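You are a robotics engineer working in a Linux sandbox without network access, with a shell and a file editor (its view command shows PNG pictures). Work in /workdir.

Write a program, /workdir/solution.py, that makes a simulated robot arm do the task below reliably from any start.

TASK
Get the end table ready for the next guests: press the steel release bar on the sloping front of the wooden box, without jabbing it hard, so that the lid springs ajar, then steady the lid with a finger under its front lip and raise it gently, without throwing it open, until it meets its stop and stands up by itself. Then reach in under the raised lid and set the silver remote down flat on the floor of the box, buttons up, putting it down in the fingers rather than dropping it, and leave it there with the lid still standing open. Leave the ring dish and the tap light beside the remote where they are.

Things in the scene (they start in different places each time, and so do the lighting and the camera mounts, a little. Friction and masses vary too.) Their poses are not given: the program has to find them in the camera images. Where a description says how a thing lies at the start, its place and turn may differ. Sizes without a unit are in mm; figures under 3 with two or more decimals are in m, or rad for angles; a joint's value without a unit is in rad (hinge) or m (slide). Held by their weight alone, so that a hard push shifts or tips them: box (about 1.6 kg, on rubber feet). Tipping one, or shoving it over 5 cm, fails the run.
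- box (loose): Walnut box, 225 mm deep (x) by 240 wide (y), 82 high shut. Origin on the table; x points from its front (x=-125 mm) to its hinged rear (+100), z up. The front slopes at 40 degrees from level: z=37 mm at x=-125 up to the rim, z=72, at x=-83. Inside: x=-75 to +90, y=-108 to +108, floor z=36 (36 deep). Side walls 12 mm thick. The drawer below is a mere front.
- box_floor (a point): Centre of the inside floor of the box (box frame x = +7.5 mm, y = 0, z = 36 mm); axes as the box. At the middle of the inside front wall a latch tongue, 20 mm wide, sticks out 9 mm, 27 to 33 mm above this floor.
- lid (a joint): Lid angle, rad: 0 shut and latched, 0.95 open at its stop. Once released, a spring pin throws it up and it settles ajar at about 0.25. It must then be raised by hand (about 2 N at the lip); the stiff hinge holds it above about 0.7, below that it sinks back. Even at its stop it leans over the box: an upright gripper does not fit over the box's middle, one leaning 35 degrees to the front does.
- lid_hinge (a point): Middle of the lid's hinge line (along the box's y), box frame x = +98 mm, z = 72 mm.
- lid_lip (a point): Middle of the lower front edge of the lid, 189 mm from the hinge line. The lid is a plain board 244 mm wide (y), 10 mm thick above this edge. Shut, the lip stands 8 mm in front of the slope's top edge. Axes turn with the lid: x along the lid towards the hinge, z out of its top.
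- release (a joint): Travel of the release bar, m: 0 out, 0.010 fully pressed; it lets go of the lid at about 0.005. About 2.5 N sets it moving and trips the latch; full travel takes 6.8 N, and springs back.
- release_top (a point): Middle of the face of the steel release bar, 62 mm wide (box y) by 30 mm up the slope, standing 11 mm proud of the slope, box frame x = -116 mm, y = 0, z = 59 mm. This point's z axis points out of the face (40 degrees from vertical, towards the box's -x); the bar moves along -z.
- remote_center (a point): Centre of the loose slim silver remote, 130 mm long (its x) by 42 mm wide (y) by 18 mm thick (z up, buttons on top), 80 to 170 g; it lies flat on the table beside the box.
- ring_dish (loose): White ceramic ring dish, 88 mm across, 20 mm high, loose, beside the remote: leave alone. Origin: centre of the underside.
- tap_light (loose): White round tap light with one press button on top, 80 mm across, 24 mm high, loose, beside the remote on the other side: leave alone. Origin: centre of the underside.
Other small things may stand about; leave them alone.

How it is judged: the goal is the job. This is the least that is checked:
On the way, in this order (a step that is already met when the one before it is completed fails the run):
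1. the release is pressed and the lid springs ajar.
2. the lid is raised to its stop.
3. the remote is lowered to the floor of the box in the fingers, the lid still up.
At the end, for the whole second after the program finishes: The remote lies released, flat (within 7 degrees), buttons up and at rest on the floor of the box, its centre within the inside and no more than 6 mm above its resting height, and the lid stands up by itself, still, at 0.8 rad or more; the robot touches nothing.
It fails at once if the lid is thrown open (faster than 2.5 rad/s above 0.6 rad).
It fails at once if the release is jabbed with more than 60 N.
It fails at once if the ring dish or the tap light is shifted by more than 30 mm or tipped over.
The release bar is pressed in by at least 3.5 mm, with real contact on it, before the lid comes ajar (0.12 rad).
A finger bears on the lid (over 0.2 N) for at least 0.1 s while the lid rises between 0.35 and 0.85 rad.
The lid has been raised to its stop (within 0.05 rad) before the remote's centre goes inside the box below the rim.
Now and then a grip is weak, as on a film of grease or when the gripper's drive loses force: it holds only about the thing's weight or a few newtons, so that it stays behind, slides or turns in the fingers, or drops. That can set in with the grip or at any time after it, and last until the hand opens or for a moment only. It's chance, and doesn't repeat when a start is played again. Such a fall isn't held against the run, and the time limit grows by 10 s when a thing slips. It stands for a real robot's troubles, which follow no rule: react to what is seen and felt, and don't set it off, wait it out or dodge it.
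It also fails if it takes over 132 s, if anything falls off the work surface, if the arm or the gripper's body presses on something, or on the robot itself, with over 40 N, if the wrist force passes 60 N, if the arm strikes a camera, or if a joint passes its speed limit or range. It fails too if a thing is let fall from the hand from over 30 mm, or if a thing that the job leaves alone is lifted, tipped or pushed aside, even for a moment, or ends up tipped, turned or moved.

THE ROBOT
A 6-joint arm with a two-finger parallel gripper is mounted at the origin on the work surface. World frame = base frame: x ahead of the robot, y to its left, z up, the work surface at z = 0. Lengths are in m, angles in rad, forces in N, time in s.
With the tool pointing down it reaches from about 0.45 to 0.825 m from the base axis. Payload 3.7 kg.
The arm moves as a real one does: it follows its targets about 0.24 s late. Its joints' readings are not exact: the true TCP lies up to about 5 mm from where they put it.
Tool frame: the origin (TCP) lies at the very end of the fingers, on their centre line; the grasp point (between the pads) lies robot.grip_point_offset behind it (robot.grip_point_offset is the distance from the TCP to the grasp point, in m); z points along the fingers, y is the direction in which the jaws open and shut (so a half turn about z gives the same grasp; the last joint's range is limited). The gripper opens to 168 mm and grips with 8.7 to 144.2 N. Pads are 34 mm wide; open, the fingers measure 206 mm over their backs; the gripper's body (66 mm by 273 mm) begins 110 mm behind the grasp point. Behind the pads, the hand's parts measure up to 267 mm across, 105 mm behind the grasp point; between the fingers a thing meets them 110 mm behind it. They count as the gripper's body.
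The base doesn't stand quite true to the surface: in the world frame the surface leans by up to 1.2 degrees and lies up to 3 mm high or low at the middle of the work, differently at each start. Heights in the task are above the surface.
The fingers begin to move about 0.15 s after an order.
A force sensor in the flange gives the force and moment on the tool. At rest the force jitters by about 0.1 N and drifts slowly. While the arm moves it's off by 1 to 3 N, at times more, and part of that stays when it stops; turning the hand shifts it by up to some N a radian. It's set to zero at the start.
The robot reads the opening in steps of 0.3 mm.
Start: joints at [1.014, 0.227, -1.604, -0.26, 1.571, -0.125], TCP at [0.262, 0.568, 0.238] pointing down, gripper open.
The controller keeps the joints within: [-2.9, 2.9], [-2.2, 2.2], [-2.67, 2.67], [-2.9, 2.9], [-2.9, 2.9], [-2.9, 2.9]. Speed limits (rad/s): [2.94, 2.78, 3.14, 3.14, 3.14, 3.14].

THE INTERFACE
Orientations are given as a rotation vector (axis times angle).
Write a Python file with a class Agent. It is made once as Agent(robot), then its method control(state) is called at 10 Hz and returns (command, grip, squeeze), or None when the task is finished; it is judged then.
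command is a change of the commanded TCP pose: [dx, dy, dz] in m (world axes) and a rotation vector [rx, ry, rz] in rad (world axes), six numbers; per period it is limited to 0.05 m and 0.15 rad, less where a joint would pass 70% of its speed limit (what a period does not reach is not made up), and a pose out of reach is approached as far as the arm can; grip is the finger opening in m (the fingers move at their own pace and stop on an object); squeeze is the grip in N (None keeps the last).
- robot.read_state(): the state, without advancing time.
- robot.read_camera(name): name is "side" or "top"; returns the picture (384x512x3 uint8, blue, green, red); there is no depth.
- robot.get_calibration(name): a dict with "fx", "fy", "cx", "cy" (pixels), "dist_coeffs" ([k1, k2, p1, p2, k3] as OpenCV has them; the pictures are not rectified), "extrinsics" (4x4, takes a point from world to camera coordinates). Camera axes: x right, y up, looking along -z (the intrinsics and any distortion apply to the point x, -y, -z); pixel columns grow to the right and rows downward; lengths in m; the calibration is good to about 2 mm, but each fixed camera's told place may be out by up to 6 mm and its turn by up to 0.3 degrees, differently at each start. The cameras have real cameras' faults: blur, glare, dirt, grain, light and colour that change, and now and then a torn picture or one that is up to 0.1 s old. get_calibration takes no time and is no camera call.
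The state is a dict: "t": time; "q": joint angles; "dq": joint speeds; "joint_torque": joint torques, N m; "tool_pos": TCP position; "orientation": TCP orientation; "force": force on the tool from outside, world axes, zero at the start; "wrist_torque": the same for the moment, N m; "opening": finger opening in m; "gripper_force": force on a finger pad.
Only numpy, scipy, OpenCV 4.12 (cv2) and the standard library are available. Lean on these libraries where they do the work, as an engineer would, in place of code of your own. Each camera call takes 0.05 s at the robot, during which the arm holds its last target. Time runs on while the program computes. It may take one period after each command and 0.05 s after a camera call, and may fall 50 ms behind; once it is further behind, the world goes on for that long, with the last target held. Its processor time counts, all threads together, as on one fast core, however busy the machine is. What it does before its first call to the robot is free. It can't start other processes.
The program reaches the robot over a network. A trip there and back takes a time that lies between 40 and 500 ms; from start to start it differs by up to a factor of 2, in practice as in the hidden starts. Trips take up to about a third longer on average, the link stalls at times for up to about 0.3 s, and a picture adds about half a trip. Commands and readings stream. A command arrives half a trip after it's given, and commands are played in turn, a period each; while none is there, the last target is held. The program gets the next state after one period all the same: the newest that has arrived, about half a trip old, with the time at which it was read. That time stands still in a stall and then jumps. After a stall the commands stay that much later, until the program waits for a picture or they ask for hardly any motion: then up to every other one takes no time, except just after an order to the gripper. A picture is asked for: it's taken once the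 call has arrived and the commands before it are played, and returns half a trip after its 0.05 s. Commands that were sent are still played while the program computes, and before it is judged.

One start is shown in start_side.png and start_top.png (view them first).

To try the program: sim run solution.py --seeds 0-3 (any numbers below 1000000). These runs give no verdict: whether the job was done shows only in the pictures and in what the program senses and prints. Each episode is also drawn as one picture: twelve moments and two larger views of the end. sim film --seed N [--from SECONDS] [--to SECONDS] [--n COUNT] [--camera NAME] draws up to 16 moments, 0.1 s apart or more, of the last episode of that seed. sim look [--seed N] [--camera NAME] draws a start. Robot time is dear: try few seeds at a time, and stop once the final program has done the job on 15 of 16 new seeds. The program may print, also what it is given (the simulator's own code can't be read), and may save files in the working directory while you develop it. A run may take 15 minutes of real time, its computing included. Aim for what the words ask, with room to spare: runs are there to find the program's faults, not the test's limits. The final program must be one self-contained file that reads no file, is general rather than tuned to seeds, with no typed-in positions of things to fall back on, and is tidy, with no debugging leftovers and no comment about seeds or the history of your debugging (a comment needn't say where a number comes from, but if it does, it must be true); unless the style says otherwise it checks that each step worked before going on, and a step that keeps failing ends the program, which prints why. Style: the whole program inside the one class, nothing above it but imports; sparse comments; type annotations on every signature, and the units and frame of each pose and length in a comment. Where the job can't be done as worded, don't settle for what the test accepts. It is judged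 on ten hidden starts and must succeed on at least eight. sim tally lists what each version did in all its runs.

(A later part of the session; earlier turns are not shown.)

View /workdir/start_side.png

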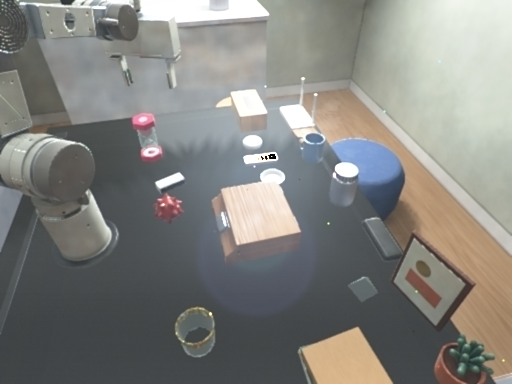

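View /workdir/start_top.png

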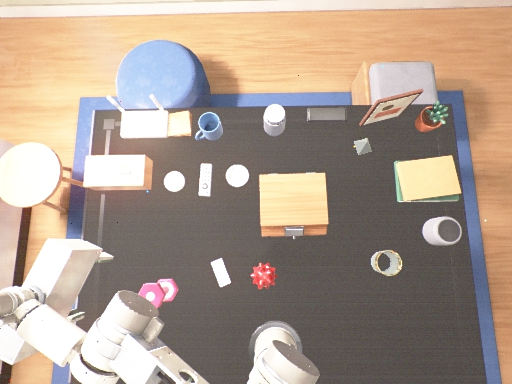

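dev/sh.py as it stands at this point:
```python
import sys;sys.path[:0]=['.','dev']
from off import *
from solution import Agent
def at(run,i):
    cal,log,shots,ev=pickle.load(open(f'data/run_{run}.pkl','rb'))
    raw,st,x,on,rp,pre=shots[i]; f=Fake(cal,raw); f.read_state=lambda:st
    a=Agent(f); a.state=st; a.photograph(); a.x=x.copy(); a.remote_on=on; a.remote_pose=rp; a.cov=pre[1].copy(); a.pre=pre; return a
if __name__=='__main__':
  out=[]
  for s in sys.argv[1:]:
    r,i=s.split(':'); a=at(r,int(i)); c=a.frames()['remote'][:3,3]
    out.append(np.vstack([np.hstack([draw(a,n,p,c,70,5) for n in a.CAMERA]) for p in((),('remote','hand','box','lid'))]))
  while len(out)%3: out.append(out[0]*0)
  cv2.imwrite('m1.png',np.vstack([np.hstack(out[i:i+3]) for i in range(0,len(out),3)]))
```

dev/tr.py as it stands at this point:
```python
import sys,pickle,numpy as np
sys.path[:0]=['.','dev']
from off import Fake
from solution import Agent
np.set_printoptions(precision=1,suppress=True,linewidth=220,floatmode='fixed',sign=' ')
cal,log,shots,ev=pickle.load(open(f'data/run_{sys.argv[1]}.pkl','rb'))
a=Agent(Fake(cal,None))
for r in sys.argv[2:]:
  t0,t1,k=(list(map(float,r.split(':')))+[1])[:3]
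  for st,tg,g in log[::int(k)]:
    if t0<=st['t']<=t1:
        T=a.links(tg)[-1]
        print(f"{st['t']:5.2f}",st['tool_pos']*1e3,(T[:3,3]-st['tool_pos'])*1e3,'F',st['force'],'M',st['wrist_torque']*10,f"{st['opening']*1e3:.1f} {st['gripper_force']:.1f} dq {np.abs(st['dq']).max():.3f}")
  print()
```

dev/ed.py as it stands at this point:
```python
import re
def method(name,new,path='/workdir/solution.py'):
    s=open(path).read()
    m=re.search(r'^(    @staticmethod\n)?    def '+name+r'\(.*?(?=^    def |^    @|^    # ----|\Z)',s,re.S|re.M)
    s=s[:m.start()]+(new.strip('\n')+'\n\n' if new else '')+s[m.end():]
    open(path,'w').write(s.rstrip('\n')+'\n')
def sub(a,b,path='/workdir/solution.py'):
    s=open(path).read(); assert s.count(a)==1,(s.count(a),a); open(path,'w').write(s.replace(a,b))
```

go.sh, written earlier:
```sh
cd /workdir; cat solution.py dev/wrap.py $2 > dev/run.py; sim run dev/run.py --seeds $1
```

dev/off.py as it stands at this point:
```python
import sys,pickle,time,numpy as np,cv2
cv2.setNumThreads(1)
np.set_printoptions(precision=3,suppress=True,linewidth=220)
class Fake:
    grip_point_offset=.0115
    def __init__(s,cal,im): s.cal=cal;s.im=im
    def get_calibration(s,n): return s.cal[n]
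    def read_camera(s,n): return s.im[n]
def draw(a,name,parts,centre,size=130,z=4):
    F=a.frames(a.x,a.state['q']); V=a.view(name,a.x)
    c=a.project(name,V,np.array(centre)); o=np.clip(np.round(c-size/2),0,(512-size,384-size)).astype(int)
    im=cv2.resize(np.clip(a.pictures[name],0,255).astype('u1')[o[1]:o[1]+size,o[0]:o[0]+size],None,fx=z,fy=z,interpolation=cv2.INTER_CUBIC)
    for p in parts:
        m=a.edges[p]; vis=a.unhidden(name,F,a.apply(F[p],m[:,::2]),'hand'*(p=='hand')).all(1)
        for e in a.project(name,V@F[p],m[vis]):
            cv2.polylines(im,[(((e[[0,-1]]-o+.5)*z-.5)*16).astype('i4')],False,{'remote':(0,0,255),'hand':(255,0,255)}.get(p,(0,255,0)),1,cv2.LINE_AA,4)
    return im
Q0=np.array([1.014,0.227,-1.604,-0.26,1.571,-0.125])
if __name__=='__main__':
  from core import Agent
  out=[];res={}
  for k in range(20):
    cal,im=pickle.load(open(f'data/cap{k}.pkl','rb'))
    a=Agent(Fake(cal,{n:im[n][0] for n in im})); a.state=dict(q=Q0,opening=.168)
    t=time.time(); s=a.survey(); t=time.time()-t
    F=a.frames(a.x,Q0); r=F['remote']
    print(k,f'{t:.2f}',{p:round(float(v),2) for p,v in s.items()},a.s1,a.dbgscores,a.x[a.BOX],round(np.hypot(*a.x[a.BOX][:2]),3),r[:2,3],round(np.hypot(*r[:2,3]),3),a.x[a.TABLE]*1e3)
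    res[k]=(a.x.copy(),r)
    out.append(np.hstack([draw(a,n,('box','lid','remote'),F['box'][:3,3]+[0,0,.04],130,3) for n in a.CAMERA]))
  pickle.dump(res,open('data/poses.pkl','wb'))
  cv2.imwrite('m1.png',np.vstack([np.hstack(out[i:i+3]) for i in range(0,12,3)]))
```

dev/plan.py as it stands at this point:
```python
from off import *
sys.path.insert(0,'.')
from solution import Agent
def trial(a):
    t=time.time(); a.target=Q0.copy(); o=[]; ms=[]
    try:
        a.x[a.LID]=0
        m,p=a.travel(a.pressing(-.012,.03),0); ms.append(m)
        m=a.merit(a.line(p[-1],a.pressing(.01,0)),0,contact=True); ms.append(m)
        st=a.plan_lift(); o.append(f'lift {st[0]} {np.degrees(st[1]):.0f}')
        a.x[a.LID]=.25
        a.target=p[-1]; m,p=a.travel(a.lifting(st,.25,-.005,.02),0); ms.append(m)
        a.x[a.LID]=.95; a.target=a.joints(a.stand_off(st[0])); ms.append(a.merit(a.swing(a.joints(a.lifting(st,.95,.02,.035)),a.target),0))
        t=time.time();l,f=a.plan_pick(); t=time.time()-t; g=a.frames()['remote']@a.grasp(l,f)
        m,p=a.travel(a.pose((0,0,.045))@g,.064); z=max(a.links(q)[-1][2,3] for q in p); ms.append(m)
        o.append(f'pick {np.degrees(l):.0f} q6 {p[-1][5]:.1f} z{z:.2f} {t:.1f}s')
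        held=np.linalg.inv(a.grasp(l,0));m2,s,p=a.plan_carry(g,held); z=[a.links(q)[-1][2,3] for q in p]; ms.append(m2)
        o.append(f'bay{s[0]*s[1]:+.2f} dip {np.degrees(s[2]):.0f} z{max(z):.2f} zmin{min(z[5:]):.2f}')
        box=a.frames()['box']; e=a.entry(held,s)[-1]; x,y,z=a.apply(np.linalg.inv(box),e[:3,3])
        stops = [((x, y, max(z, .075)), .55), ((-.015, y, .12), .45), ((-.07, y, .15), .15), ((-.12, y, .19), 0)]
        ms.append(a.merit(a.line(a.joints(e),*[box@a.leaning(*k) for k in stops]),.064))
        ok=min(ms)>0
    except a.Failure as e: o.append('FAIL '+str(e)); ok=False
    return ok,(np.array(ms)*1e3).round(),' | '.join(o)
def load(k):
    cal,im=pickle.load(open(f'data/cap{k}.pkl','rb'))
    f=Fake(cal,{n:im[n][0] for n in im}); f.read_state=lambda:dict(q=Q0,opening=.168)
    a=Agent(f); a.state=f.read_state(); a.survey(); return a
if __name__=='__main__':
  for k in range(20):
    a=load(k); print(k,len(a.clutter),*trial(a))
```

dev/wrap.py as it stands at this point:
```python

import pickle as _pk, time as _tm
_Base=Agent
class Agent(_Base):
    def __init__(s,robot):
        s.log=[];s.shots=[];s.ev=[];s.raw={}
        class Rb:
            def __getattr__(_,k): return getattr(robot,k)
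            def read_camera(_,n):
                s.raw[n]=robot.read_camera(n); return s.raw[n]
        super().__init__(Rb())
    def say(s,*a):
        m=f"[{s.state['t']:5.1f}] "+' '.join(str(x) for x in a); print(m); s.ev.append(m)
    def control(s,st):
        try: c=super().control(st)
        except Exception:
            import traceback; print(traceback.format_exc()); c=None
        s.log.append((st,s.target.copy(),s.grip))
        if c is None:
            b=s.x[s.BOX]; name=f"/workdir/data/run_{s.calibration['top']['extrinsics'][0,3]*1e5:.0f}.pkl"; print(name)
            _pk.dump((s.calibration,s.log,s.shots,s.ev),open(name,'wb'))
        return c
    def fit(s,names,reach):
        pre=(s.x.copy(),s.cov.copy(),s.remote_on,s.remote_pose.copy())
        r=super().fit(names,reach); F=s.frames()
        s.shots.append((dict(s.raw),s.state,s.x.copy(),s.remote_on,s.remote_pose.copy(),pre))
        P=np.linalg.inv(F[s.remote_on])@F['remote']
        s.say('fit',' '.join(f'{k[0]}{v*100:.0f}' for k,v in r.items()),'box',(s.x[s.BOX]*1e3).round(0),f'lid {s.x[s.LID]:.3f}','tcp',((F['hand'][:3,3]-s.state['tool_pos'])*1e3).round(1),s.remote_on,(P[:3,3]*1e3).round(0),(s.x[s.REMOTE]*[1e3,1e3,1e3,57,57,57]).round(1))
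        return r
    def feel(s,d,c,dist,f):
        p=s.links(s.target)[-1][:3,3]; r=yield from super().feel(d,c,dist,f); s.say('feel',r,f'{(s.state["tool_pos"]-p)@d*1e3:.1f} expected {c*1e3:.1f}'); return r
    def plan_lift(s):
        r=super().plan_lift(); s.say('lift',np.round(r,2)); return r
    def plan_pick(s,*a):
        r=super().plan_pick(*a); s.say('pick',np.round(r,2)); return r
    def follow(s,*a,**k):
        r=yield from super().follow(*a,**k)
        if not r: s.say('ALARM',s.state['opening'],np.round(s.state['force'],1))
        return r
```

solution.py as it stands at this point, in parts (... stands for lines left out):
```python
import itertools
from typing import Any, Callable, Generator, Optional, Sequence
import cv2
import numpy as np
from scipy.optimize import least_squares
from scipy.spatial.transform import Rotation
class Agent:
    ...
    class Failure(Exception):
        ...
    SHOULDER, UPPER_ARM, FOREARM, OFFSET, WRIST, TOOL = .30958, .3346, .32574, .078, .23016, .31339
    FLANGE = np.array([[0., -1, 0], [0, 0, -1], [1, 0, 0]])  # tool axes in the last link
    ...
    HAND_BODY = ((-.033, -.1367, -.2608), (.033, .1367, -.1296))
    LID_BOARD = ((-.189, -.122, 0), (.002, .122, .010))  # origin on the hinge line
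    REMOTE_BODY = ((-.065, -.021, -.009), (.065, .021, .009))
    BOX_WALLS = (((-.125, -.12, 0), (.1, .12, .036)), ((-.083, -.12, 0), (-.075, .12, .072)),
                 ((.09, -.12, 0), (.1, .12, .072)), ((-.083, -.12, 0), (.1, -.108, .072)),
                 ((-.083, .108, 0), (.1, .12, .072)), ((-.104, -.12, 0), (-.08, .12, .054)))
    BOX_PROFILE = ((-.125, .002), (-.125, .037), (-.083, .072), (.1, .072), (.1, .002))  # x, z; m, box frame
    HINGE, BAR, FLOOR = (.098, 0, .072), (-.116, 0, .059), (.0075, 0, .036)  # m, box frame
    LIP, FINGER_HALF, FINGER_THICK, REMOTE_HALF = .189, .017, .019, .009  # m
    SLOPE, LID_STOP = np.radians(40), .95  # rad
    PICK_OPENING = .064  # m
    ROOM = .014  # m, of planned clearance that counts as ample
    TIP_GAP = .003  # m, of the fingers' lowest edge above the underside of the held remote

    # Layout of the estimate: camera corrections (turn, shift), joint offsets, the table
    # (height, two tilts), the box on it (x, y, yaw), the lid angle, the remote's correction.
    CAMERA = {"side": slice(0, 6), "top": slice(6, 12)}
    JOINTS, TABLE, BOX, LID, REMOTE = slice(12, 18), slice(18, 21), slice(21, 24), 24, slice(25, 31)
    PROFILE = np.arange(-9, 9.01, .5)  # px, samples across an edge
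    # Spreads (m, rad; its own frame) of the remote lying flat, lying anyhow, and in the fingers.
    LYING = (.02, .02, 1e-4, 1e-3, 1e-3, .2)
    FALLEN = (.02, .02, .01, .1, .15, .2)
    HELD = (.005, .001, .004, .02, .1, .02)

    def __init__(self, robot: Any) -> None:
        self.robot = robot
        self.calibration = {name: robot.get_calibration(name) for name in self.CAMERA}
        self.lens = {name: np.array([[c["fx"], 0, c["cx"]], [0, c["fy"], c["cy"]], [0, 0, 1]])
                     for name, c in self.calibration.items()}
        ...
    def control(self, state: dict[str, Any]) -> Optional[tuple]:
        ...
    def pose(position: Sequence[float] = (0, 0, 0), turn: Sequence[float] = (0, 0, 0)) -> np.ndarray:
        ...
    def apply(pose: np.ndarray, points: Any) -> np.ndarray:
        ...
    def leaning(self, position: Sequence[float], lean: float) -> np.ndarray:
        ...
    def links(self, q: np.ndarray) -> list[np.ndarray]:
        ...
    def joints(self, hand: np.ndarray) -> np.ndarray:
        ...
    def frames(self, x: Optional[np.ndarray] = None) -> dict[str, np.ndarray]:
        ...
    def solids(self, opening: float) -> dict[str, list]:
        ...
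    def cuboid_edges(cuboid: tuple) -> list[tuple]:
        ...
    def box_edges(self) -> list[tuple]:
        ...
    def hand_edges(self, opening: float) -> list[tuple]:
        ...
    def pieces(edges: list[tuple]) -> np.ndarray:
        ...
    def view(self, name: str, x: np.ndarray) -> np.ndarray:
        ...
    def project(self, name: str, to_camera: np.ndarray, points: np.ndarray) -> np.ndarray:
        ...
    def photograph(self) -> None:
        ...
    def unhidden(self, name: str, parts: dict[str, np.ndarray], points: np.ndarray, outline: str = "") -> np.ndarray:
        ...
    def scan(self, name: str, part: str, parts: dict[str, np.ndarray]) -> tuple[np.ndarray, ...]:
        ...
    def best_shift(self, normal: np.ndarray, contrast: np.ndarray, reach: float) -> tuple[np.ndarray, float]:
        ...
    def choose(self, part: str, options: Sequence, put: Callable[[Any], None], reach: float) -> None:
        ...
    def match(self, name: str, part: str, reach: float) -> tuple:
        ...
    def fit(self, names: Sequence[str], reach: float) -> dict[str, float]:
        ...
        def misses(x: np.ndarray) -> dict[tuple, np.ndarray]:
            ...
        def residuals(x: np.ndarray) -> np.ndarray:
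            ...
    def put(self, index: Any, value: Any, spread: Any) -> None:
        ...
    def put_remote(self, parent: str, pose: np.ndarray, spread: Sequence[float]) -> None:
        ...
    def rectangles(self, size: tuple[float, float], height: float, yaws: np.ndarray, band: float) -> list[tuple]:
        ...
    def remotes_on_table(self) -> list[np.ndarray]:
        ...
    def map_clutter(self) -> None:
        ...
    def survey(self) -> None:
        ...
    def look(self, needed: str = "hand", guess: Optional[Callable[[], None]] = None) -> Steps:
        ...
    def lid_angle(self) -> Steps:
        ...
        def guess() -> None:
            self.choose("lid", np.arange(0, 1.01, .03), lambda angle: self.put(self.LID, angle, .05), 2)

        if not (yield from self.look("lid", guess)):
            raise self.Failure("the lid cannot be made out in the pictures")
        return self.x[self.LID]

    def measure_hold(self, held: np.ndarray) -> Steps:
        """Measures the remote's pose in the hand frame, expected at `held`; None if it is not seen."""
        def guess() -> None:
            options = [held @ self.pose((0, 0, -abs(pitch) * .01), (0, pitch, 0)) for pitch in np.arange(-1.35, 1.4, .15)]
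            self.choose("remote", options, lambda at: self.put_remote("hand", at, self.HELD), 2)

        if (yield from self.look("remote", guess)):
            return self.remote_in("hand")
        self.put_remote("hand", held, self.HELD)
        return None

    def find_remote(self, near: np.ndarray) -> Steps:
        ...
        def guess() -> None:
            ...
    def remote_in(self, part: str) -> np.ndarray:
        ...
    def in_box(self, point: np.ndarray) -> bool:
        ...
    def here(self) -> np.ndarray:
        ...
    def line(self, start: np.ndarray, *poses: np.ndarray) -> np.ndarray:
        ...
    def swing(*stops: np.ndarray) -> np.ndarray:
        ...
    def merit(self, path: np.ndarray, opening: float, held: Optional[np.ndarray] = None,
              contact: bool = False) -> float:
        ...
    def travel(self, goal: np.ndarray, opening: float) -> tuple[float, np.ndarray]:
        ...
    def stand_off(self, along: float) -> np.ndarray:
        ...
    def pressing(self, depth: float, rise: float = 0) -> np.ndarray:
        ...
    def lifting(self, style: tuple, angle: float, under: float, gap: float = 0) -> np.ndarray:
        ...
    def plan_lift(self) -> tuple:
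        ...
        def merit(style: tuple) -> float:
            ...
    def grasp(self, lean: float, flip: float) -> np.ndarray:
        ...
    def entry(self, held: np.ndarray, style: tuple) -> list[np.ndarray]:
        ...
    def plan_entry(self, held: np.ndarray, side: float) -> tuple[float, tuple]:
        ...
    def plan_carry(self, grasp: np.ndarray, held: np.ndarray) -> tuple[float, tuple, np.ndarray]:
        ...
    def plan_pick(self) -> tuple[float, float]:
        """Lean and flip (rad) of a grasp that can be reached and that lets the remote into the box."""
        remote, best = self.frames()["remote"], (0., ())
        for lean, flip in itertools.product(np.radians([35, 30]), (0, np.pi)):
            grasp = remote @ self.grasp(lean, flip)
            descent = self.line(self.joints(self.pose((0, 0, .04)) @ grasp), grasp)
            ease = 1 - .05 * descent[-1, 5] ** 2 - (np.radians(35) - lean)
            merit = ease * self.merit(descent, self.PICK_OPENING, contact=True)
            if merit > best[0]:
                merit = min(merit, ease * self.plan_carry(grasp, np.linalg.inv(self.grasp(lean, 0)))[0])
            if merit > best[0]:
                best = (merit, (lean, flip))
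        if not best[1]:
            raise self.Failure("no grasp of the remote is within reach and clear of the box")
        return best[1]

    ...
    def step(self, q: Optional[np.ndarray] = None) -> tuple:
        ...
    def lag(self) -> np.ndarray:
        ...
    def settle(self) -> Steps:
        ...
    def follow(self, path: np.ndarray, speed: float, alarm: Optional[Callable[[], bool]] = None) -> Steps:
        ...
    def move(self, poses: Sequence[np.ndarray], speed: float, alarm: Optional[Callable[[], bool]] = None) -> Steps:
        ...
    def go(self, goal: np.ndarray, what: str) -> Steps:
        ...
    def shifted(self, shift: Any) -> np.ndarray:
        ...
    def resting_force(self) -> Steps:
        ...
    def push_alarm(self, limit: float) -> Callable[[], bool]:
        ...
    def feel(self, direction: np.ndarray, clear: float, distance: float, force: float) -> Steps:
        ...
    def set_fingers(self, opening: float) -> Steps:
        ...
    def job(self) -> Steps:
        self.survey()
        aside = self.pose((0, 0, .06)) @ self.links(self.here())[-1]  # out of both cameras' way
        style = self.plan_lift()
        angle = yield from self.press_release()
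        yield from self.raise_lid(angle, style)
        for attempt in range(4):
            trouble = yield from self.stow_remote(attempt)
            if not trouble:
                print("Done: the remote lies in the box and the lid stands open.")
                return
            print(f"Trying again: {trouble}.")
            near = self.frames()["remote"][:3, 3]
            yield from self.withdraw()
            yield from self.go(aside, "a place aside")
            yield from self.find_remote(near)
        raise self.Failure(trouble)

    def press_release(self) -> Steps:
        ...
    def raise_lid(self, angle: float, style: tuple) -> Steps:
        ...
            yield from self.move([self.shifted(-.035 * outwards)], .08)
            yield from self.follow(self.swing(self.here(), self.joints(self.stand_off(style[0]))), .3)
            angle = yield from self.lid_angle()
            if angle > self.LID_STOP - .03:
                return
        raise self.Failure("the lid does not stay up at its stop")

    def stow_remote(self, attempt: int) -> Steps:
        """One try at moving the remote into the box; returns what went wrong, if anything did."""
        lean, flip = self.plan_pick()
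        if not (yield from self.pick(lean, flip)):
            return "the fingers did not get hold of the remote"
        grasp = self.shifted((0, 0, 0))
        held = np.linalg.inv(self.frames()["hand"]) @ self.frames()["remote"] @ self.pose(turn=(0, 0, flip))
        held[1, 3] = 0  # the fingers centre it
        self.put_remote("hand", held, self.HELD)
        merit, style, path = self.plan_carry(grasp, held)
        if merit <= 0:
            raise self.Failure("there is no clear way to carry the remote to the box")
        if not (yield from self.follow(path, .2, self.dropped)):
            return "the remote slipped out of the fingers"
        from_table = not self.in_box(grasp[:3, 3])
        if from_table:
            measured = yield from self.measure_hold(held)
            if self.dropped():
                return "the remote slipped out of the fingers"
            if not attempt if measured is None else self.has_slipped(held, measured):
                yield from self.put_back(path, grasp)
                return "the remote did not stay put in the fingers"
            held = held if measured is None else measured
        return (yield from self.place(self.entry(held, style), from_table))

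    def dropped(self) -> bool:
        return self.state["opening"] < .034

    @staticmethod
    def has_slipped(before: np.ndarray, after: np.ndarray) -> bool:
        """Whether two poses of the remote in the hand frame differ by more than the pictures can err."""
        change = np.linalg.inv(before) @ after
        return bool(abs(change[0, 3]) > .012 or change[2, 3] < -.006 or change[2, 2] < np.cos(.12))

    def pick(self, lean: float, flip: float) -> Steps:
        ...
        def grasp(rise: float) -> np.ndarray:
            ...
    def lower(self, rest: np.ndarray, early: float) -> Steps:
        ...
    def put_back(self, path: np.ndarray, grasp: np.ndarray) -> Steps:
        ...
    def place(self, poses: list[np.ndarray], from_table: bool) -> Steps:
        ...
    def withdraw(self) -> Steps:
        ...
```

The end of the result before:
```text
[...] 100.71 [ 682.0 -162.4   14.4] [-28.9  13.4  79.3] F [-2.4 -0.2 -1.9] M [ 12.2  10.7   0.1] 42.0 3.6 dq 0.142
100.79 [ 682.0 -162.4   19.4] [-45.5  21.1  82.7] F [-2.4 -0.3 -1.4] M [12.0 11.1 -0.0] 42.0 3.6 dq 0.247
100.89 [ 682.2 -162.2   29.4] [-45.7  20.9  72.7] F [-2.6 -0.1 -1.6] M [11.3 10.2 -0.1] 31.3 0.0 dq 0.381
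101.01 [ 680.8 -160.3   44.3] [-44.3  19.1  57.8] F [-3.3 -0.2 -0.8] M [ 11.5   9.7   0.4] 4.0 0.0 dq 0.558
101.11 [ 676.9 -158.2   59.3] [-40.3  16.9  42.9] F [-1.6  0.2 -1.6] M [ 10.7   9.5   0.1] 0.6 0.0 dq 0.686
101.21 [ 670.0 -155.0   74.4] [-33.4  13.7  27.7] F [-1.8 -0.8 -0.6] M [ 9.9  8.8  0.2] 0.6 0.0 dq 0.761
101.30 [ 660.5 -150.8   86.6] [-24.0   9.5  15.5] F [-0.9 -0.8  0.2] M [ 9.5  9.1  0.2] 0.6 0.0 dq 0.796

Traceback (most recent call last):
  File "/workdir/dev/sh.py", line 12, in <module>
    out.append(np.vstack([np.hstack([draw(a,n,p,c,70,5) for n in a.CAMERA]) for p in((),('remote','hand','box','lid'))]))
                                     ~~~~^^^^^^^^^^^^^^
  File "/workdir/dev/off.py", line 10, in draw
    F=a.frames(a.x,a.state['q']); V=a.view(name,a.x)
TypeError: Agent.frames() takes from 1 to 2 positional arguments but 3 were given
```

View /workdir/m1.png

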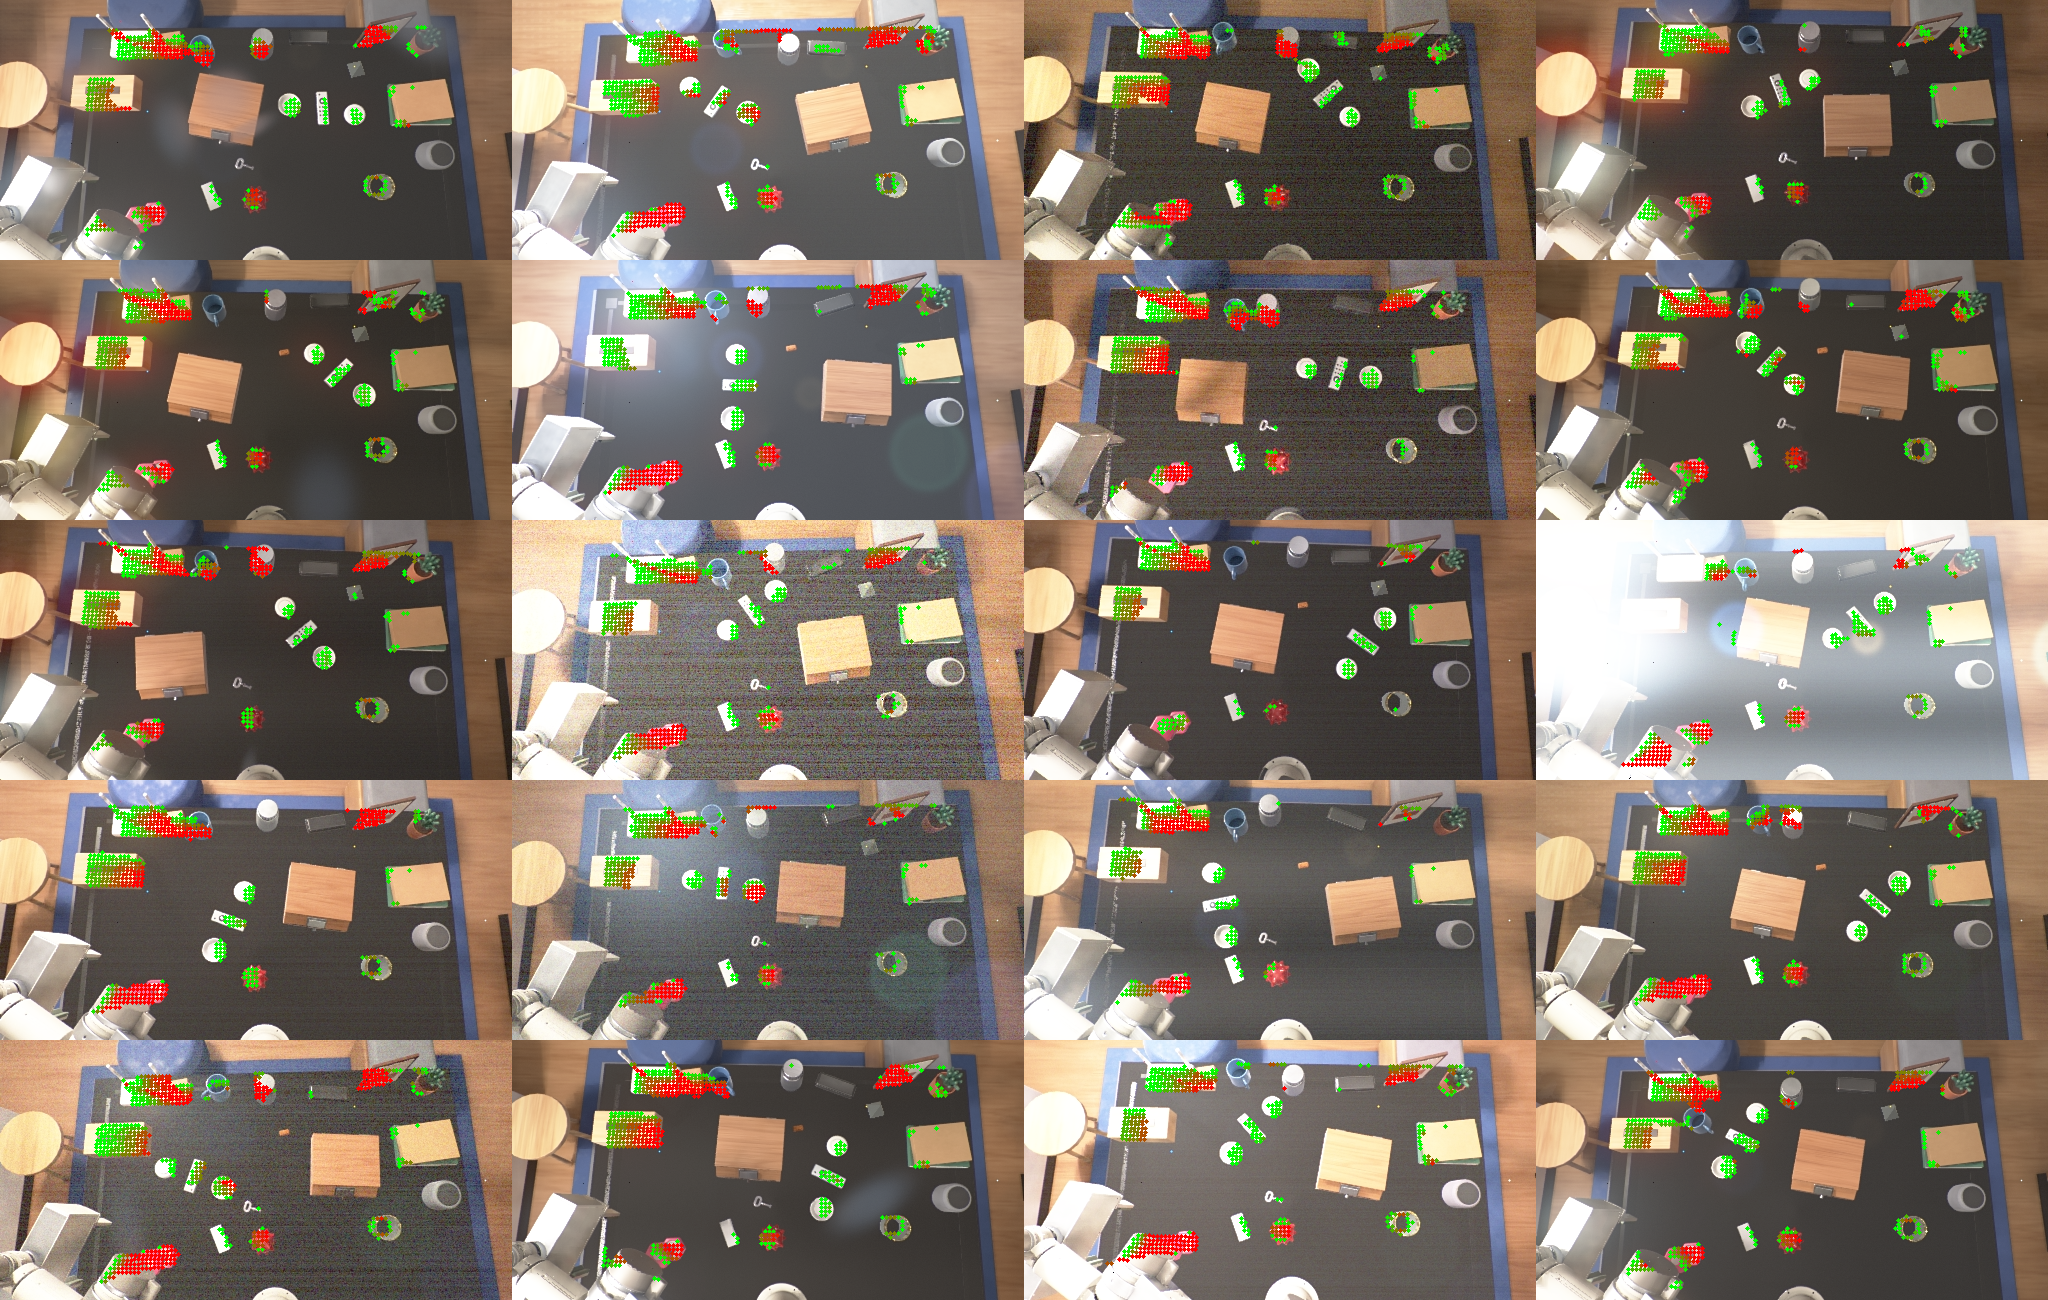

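```bash
cd /workdir; sed -i "s/a.frames(a.x,a.state\['q'\])/a.frames()/" dev/off.py; python3 dev/sh.py 608:5 608:9 4078:5 2737:5 2737:12 1823:5; python3 dev/tr.py 2737 70.8:72
```

View /workdir/m1.png

```text
70.82 [ 613.6 -275.8   18.2] [-0.0 -0.0 -0.0] F [ 1.8  4.3 -0.9] M [ 12.2  10.3   0.1] 64.1 0.0 dq 0.001
70.92 [ 613.6 -275.9   18.2] [ 0.0  0.0 -0.0] F [ 2.1  4.1 -1.1] M [ 12.3  10.3   0.1] 55.6 0.0 dq 0.001
71.02 [ 613.6 -275.9   18.2] [ 0.1 -0.0  4.0] F [ 2.2  4.7 -1.0] M [ 12.4   9.9   0.3] 42.0 19.2 dq 0.001
71.12 [ 613.6 -275.9   18.2] [ 0.4 -0.2 12.1] F [ 2.2  4.4 -1.0] M [ 12.5  10.2   0.2] 42.0 20.0 dq 0.001
71.22 [ 613.6 -275.9   18.2] [ 0.7 -0.3 24.3] F [ 1.8  4.3 -0.9] M [ 12.5  10.0   0.2] 42.0 15.1 dq 0.001
71.27 [ 613.6 -275.9   18.2] [  0.9   3.0  38.4] F [ 2.1  4.4 -1.1] M [ 12.6   9.8   0.4] 42.0 3.2 dq 0.001
71.42 [ 613.6 -275.9   18.2] [  0.2  10.1  54.3] F [ 2.0  4.4 -0.9] M [ 12.6   9.8   0.4] 42.0 2.2 dq 0.001
71.50 [ 613.6 -275.9   18.2] [-1.3 20.8 67.6] F [ 2.0  4.4 -1.8] M [ 13.2  10.6   0.3] 42.0 2.2 dq 0.004
71.62 [ 613.8 -276.0   19.6] [-4.3 35.2 77.0] F [ 1.5  4.7 -1.3] M [12.5 10.9 -0.2] 42.0 2.2 dq 0.062
71.72 [ 613.7 -275.9   22.1] [-8.6 53.0 82.5] F [ 1.8  4.7 -2.4] M [ 13.2  10.6   0.3] 42.0 2.2 dq 0.139
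71.81 [ 613.5 -275.8   27.0] [-14.4  70.7  84.6] F [ 1.3  5.1 -2.7] M [ 13.4  10.9   0.2] 42.0 2.2 dq 0.261
71.92 [ 613.8 -275.6   37.6] [-14.7  70.4  74.0] F [ 1.1  4.4 -1.8] M [12.4 10.6 -0.0] 27.1 0.0 dq 0.411
72.00 [ 614.0 -274.1   48.0] [-14.8  68.9  63.6] F [ 1.6  3.2 -2.7] M [11.9 10.6 -0.2] 5.8 0.0 dq 0.521
```

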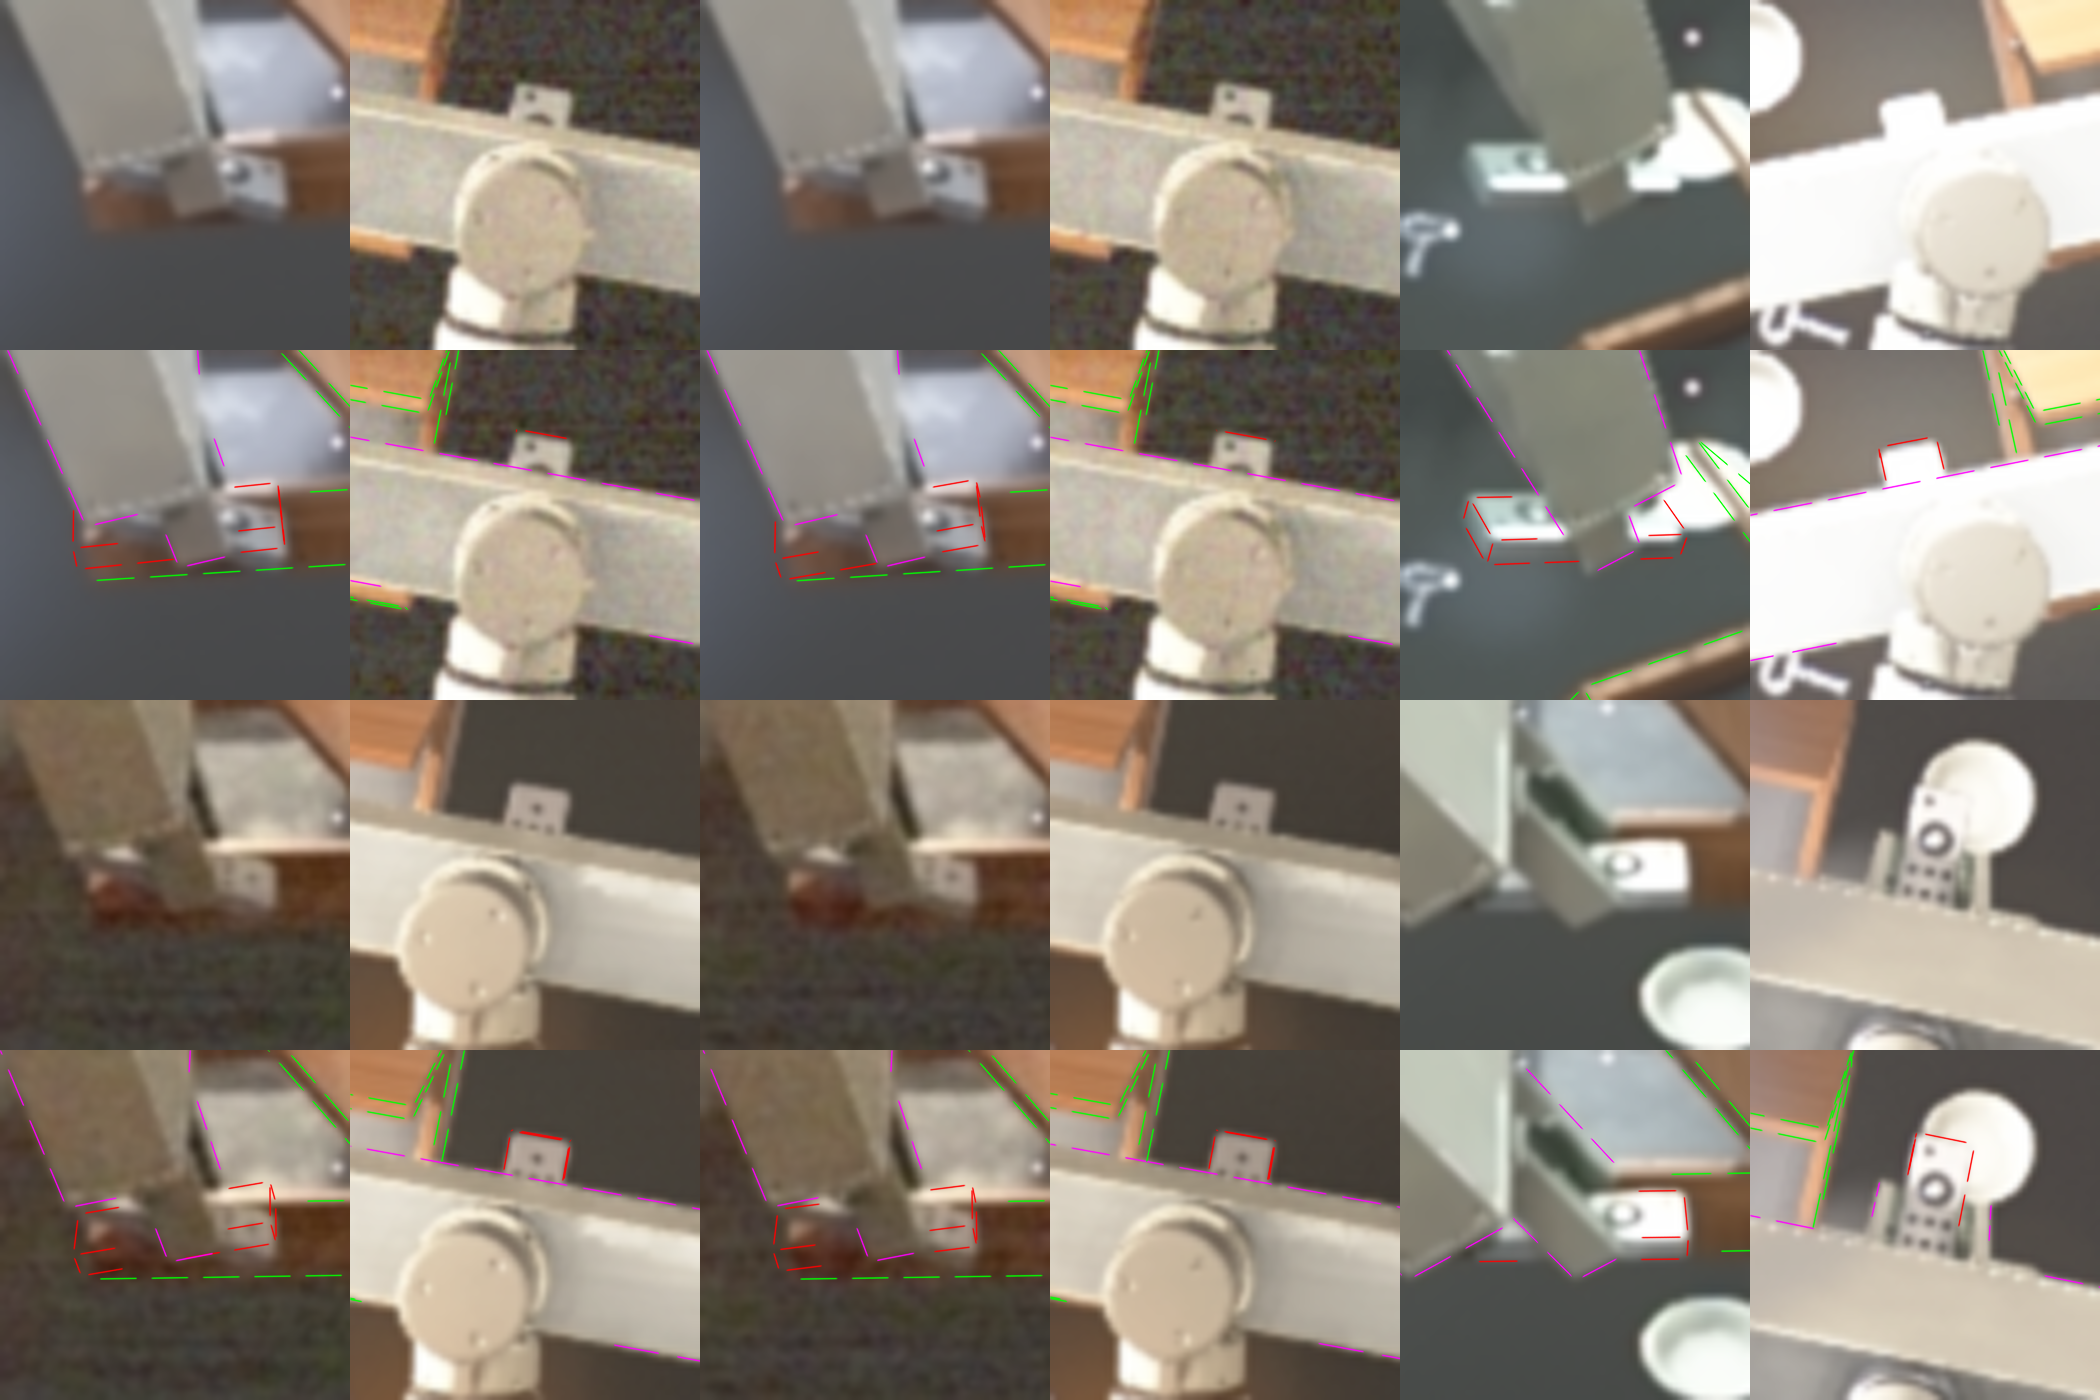

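```bash
cd /workdir/dev; python3 - <<'E'
from ed import *
sub("FALLEN = (.02, .02, .01, .1, .15, .2)","FALLEN = (.02, .02, .008, .03, .12, .2)")
sub("HELD = (.005, .001, .004, .02, .1, .02)","HELD = (.004, .001, .003, .02, .05, .02)")
sub("    PICK_OPENING = .064  # m\n","    PICK_OPENING, LIFT_OFF = .064, .055  # m; the second is how far the remote is first raised\n")
method('choose','''
    def choose(self, part: str, options: Sequence, put: Callable[[Any], None], reach: float, favour: float = 1) -> None:
        """Puts into the estimate the option for a part that the pictures support best, favouring the first."""
        scores = []
        for option in options:
            put(option)
            parts = self.frames()
            scores.append(sum(self.best_shift(*self.scan(name, part, parts)[2:], reach)[1] for name in self.CAMERA))
        scores[0] *= favour
        put(options[int(np.argmax(scores))])
''')
method('measure_hold','''
    def still_held(self, held: np.ndarray) -> Steps:
        """Whether the grip is firm and the remote has kept the pose `held` in the hand frame."""
        def guess() -> None:
            turned = [held @ self.pose((0, 0, -.004), (0, pitch, 0)) for pitch in np.arange(-1, 1.01, .2)]
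            self.choose("remote", [held] + turned, lambda at: self.put_remote("hand", at, self.HELD), 1.5, 1.3)

        seen = yield from self.look("remote", guess)
        change = np.linalg.inv(held) @ self.remote_in("hand")
        moved = seen and (abs(change[0, 3]) > .01 or change[2, 3] < -.007 or change[2, 2] < np.cos(.17))
        return not moved and self.state["gripper_force"] > self.squeeze / 2
''')
method('has_slipped','')
method('plan_carry','''
    def plan_carry(self, lifted: np.ndarray, held: np.ndarray) -> tuple[float, tuple, np.ndarray]:
        """Merit, style of entry and path to the entry, from a world pose of the hand with the remote lifted."""
        box, start = self.frames()["box"], self.joints(lifted)
        side = np.sign(self.apply(np.linalg.inv(box), lifted[:3, 3])[1])
        inside, style = self.plan_entry(held, side)
        poses = self.entry(held, style)
        if self.in_box(lifted[:3, 3]):
            return inside, style, self.line(start, poses[2])
        options = []
        for extra, wide in ((0, 0), (.045, 0), (0, .08), (.06, .08), (.06, .16), (.2, 0)):  # m higher, m wider
            rise = self.line(start, self.pose((0, 0, extra)) @ lifted)
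            detour = self.pose(wide * side * box[:3, 1] + (0, 0, max(extra - .06, 0))) @ poses[0]
            last = self.line(self.joints(detour), poses[0])
            path = np.vstack([rise, self.swing(rise[-1], last[0]), last])
            options.append((self.merit(path, .042, held) * (1 - 2 * extra), path))
            if options[-1][0] > .55 * self.ROOM:
                break
        outside, path = max(options, key=lambda option: option[0])
        return min(inside, outside), style, path

    def lifted(self, grasp: np.ndarray) -> np.ndarray:
        """World pose of the hand once the remote is raised from a grasp; less far under the lid."""
        return self.pose((0, 0, .02 if self.in_box(grasp[:3, 3]) else self.LIFT_OFF)) @ grasp
''')
sub("self.plan_carry(grasp, np.linalg.inv(self.grasp(lean, 0)))[0])","self.plan_carry(self.lifted(grasp), np.linalg.inv(self.grasp(lean, 0)))[0])")
method('stow_remote','''
    def stow_remote(self) -> Steps:
        """One try at moving the remote into the box; returns what went wrong, if anything did."""
        lean, flip = self.plan_pick()
        if not (yield from self.pick(lean, flip)):
            return "the fingers did not get hold of the remote"
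        grasp = self.shifted((0, 0, 0))
        held = self.remote_in("hand") @ self.pose(turn=(0, 0, flip))
        held[1, 3] = 0  # the fingers centre it
        self.put_remote("hand", held, self.HELD)
        from_table = not self.in_box(grasp[:3, 3])
        yield from self.move([self.lifted(grasp)], .1, self.dropped)
        if from_table and not self.dropped() and not (yield from self.still_held(held)) and not self.dropped():
            yield from self.put_back(grasp)
            return "the remote did not stay put in the fingers"
        self.put_remote("hand", held, self.HELD)
        merit, style, path = self.plan_carry(self.shifted((0, 0, 0)), held)
        if merit <= 0 and not self.dropped():
            raise self.Failure("there is no clear way to carry the remote to the box")
        if not (yield from self.follow(path, .2 if from_table else .05, self.dropped)):
            return "the remote slipped out of the fingers"
        return (yield from self.place(self.entry(held, style), from_table))
''')
method('put_back','''
    def put_back(self, grasp: np.ndarray) -> Steps:
        """Sets the lifted remote down again at the world hand pose of its grasp."""
        sag = -self.apply(grasp @ self.remote_in("hand"), self.edges["remote"])[..., 2].min()  # m
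        firm, self.squeeze = self.squeeze, 9  # so lightly that the table turns it flat
        yield from self.move([self.pose((0, 0, np.clip(sag + .015, .015, self.LIFT_OFF))) @ grasp], .08)
        yield from self.lower(grasp, .004)
        self.squeeze = firm
''')
sub("for attempt in range(4):\n            trouble = yield from self.stow_remote(attempt)","for _ in range(4):\n            trouble = yield from self.stow_remote()")
sub("a.plan_carry(g,held)","a.plan_carry(a.lifted(g),held)",'plan.py')
sub("    def plan_lift(s):","""    def choose(s,part,options,put,reach,favour=1):
        if favour>1:
            sc=[]
            for o in options:
                put(o);F=s.frames(); sc.append(sum(s.best_shift(*s.scan(n,part,F)[2:],reach)[1] for n in s.CAMERA))
            s.say('hold',np.round(sc,1))
        return super().choose(part,options,put,reach,favour)
    def plan_lift(s):""",'wrap.py')
E
cd ..; bash dev/go.sh 4-7 | cut -c1-190
```

```text
seed 4: ran (58.47 s, 1.6 s of it while the program computed)
  peaks (forces smoothed over 0.04 s; joint_speed as a share of its limit): {'wrist_N': 9.75, 'joint_speed': 0.34}
  printed:
    [  0.9] fit b68 l88 r83 s63 t96 box [ 537.  247. -168.] lid 0.000 tcp [0. 0. 0.] table [ 599. -268.    9.] [ 1.7 -0.7  0.  -0.   0.  -2.2]
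    [  0.9] lift [ 0.06 -0.  ]
    [  5.4] fit h55 b58 l86 r83 s56 t98 box [ 539.  249. -167.] lid 0.000 tcp [-1.8 -0.5 -1.8] table [ 600. -266.    9.] [ 1.8  1.8  0.  -0.  -0.  -2.2]
    [ 11.1] fit h61 b65 l93 r83 s66 t96 box [ 539.  250. -164.] lid 0.237 tcp [-1.8 -0.5 -2. ] table [ 600. -266.    9.] [ 1.6  1.9  0.  -0.  -0.  -2.2]
    [ 21.4] feel True 7.0 expected 6.0
    [ 25.7] fit h76 b89 l87 r83 s78 t94 box [ 538.  250. -169.] lid 0.958 tcp [-1.9 -0.5 -2.8] table [ 600. -266.    9.] [ 1.4  1.8  0.  -0.  -0.  -2.2]
    [ 25.7] pick [0.61 0.  ]
    [ 32.0] fit h100 b93 l90 r77 s90 t93 box [ 539.  248. -167.] lid 0.956 tcp [-3.  -0.1 -4.6] table [ 602. -268.    9.] [ 3.5  1.5  0.  -0.  -0.  -2.2]
    [ 36.5] feel False 3.5 expected 4.0
    [ 40.1] hold [5.2 2.1 2.3 2.4 3.3 4.3 4.8 4.2 2.9 1.6 0.1 0.5]
    [ 40.1] fit h97 b95 l91 r100 s96 t93 box [ 539.  248. -168.] lid 0.955 tcp [-3.2 -0.2 -5. ] hand [-11.   0.  -3.] [-0.1 -0.2 -0.1 -0.2  0.2 -0.1]
    [ 51.6] feel True 5.8 expected 5.0
    [ 56.9] fit h72 b88 l89 r88 s78 t96 box [ 539.  247. -166.] lid 0.955 tcp [-1.3 -2.4 -4.6] box [ 6. 41. 38.] [-1.7  2.4 -7.2 -0.  -1.3 -0.8]
    Done: the remote lies in the box and the lid stands open.
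    /workdir/data/run_2737.pkl
seed 5: ran (61.78 s, 1.93 s of it while the program computed)
  peaks (forces smoothed over 0.04 s; joint_speed as a share of its limit): {'wrist_N': 11.68, 'joint_speed': 0.32}
  printed:
    [  0.7] fit b98 l81 r83 s83 t90 box [ 508. -292.  -84.] lid 0.000 tcp [-0.  0.  0.] table [536. 148.   9.] [-4.3 -0.6 -0.  -0.  -0.   3.5]
    [  0.7] lift [-0.06  0.21]
    [  7.2] fit h96 b100 l81 r90 s87 t93 box [ 510. -293.  -84.] lid 0.000 tcp [-0.6  0.6 -0.8] table [538. 148.   9.] [-4.  -2.3 -0.  -0.  -0.   3.5]
    [ 12.4] fit h92 b96 l85 r93 s87 t95 box [ 510. -292.  -85.] lid 0.031 tcp [-1.   0.9 -1.3] table [538. 148.   9.] [-3.7 -2.3 -0.  -0.  -0.   3.5]
    [ 18.3] fit h100 b79 l71 r93 s80 t83 box [ 510. -292.  -87.] lid 0.247 tcp [-1.   0.9 -1.4] table [538. 149.   9.] [-3.6 -2.3 -0.  -0.  -0.   3.5]
    [ 27.7] feel True 6.7 expected 6.0
    [ 31.3] fit h96 b94 l86 r90 s89 t91 box [ 510. -292.  -85.] lid 0.942 tcp [-0.9  0.8 -1.7] table [538. 149.   9.] [-3.2 -2.2 -0.  -0.  -0.   3.5]
    [ 31.3] pick [0.61 0.  ]
    [ 36.9] fit h94 b96 l69 r100 s87 t86 box [ 510. -292.  -85.] lid 0.945 tcp [-1.2 -0.2 -1.4] table [538. 149.   9.] [-3.2 -2.2 -0.  -0.  -0.   3.5]
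    [ 41.0] feel False 3.5 expected 4.0
    [ 44.1] hold [5.8 3.5 4.1 4.7 5.8 5.8 5.8 6.3 3.6 2.2 2.6 1.3]
    [ 44.1] fit h88 b94 l67 r100 s82 t85 box [ 510. -292.  -85.] lid 0.946 tcp [-1.3 -0.3 -1.5] hand [-11.  -0.  -3.] [ 0.3  0.2 -0.4 -0.2 -0.3  0.1]
    [ 55.2] feel True 4.7 expected 5.0
    [ 60.2] fit h96 b98 l86 r100 s97 t84 box [ 510. -292.  -85.] lid 0.946 tcp [-1.2  0.1 -1.5] box [ 9. 39. 43.] [ 1.1  1.1 -1.5  0.4 -0.3  1.1]
    Done: the remote lies in the box and the lid stands open.
    /workdir/data/run_2590.pkl
seed 6: ran (63.12 s, 1.82 s of it while the program computed)
  peaks (forces smoothed over 0.04 s; joint_speed as a share of its limit): {'wrist_N': 9.19, 'joint_speed': 0.35}
  printed:
    [  1.1] fit b80 l82 r90 s78 t88 box [529. 286. -46.] lid 0.000 tcp [0. 0. 0.] table [ 598. -188.    9.] [-2.4  1.9  0.  -0.   0.   0.2]
    [  1.1] lift [ 0.06 -0.  ]
    [  6.0] fit h82 b69 l84 r93 s75 t94 box [529. 288. -45.] lid 0.000 tcp [-0.8 -0.3 -0.9] table [ 598. -187.    9.] [-2.6  3.2  0.  -0.   0.   0.2]
    [ 12.0] fit h78 b64 l82 r93 s76 t81 box [529. 287. -44.] lid 0.249 tcp [-1.3 -0.2 -1.3] table [ 598. -187.    9.] [-2.7  3.1  0.  -0.  -0.   0.2]
    [ 24.4] feel True 8.2 expected 6.0
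    [ 29.1] fit h82 b64 l81 r93 s70 t86 box [528. 287. -47.] lid 0.958 tcp [-1.2 -0.4 -2. ] table [ 598. -187.    9.] [-2.9  3.1  0.  -0.  -0.   0.2]
    [ 29.1] pick [0.61 0.  ]
    [ 35.8] fit h92 b74 l91 r93 s85 t89 box [529. 286. -49.] lid 0.956 tcp [-2.   0.4 -2.5] table [ 598. -188.    9.] [-1.9  2.   0.  -0.  -0.   0.2]
    [ 40.4] feel False 3.4 expected 4.0
    [ 44.4] hold [3.7 1.9 1.5 2.3 3.7 3.9 3.8 3.  1.9 0.8 0.4 0.6]
    [ 44.4] fit h98 b76 l88 r100 s85 t90 box [529. 285. -49.] lid 0.956 tcp [-2.2  0.6 -2.6] hand [-11.  -0.  -3.] [ 0.1  0.  -0.7 -0.1  0.3 -0.1]
    [ 56.0] feel True 5.2 expected 5.0
    [ 61.5] fit h84 b62 l88 r100 s71 t91 box [529. 286. -46.] lid 0.955 tcp [-1.2 -1.2 -3. ] box [ 8. 37. 43.] [-0.4 -1.7 -2.1  0.4  0.2 -0.1]
    Done: the remote lies in the box and the lid stands open.
    /workdir/data/run_494.pkl
seed 7: ran (66.91 s, 2.08 s of it while the program computed)
  peaks (forces smoothed over 0.04 s; joint_speed as a share of its limit): {'wrist_N': 25.45, 'joint_speed': 0.31}
  printed:
    [  1.1] fit b78 l88 r53 s72 t84 box [ 551. -240. -105.] lid 0.000 tcp [-0.  0. -0.] table [629. 143.   9.] [-3.5 -2.9 -0.   0.  -0.   2.8]
    [  1.1] lift [-0.06  0.21]
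    [  8.0] fit h85 b65 l83 r57 s65 t88 box [ 554. -240. -103.] lid 0.000 tcp [-0.   0.3  0.2] table [632. 143.   9.] [-0.8 -0.9 -0.   0.  -0.   2.9]
    [ 14.2] fit h96 b62 l75 r57 s64 t85 box [ 555. -240. -105.] lid 0.045 tcp [0.4 0.5 0.4] table [633. 143.   9.] [-0.3 -0.2 -0.   0.  -0.   2.9]
    [ 20.6] fit h100 b62 l67 r57 s63 t80 box [ 555. -240. -104.] lid 0.223 tcp [0.3 0.7 0.4] table [633. 143.   9.] [-0.  -0.1 -0.   0.  -0.   2.9]
    [ 30.0] feel True 5.5 expected 6.0
    [ 34.2] fit h93 b67 l97 r54 s77 t84 box [ 555. -241. -109.] lid 0.942 tcp [0.3 1.1 0.1] table [633. 143.   9.] [-0.3  0.2 -0.   0.  -0.   2.8]
    [ 34.2] pick [0.61 0.  ]
    [ 40.5] fit h89 b74 l95 r57 s79 t87 box [ 555. -240. -109.] lid 0.945 tcp [-2.1  1.1 -1.4] table [633. 146.   9.] [-2.1  1.7 -0.   0.  -0.   2.8]
    [ 44.7] feel True 2.0 expected 4.0
    [ 49.1] hold [4.5 0.7 1.9 2.1 3.7 5.  5.1 2.7 2.  1.  1.1 0.3]
    [ 49.1] fit h94 b72 l97 r53 s79 t87 box [ 554. -239. -109.] lid 0.947 tcp [-2.6  0.8 -1.6] hand [-14.   0.  -1.] [-1.2 -0.2  1.1  0.2 -0.3  0. ]
    [ 59.7] feel True 8.0 expected 5.0
    [ 65.3] fit h100 b71 l96 r78 s85 t93 box [ 554. -239. -109.] lid 0.948 tcp [-1.9  2.3 -2.4] box [ 6. 40. 45.] [-2.3  2.5 -0.1  0.2 -0.5  1.8]
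    Done: the remote lies in the box and the lid stands open.
    /workdir/data/run_2219.pkl
seed 4 drawn, picture: /workdir/pics/film_30_4.png
seed 5 drawn, picture: /workdir/pics/film_30_5.png
seed 6 drawn, picture: /workdir/pics/film_30_6.png
seed 7 drawn, picture: /workdir/pics/film_30_7.png
4 run
```

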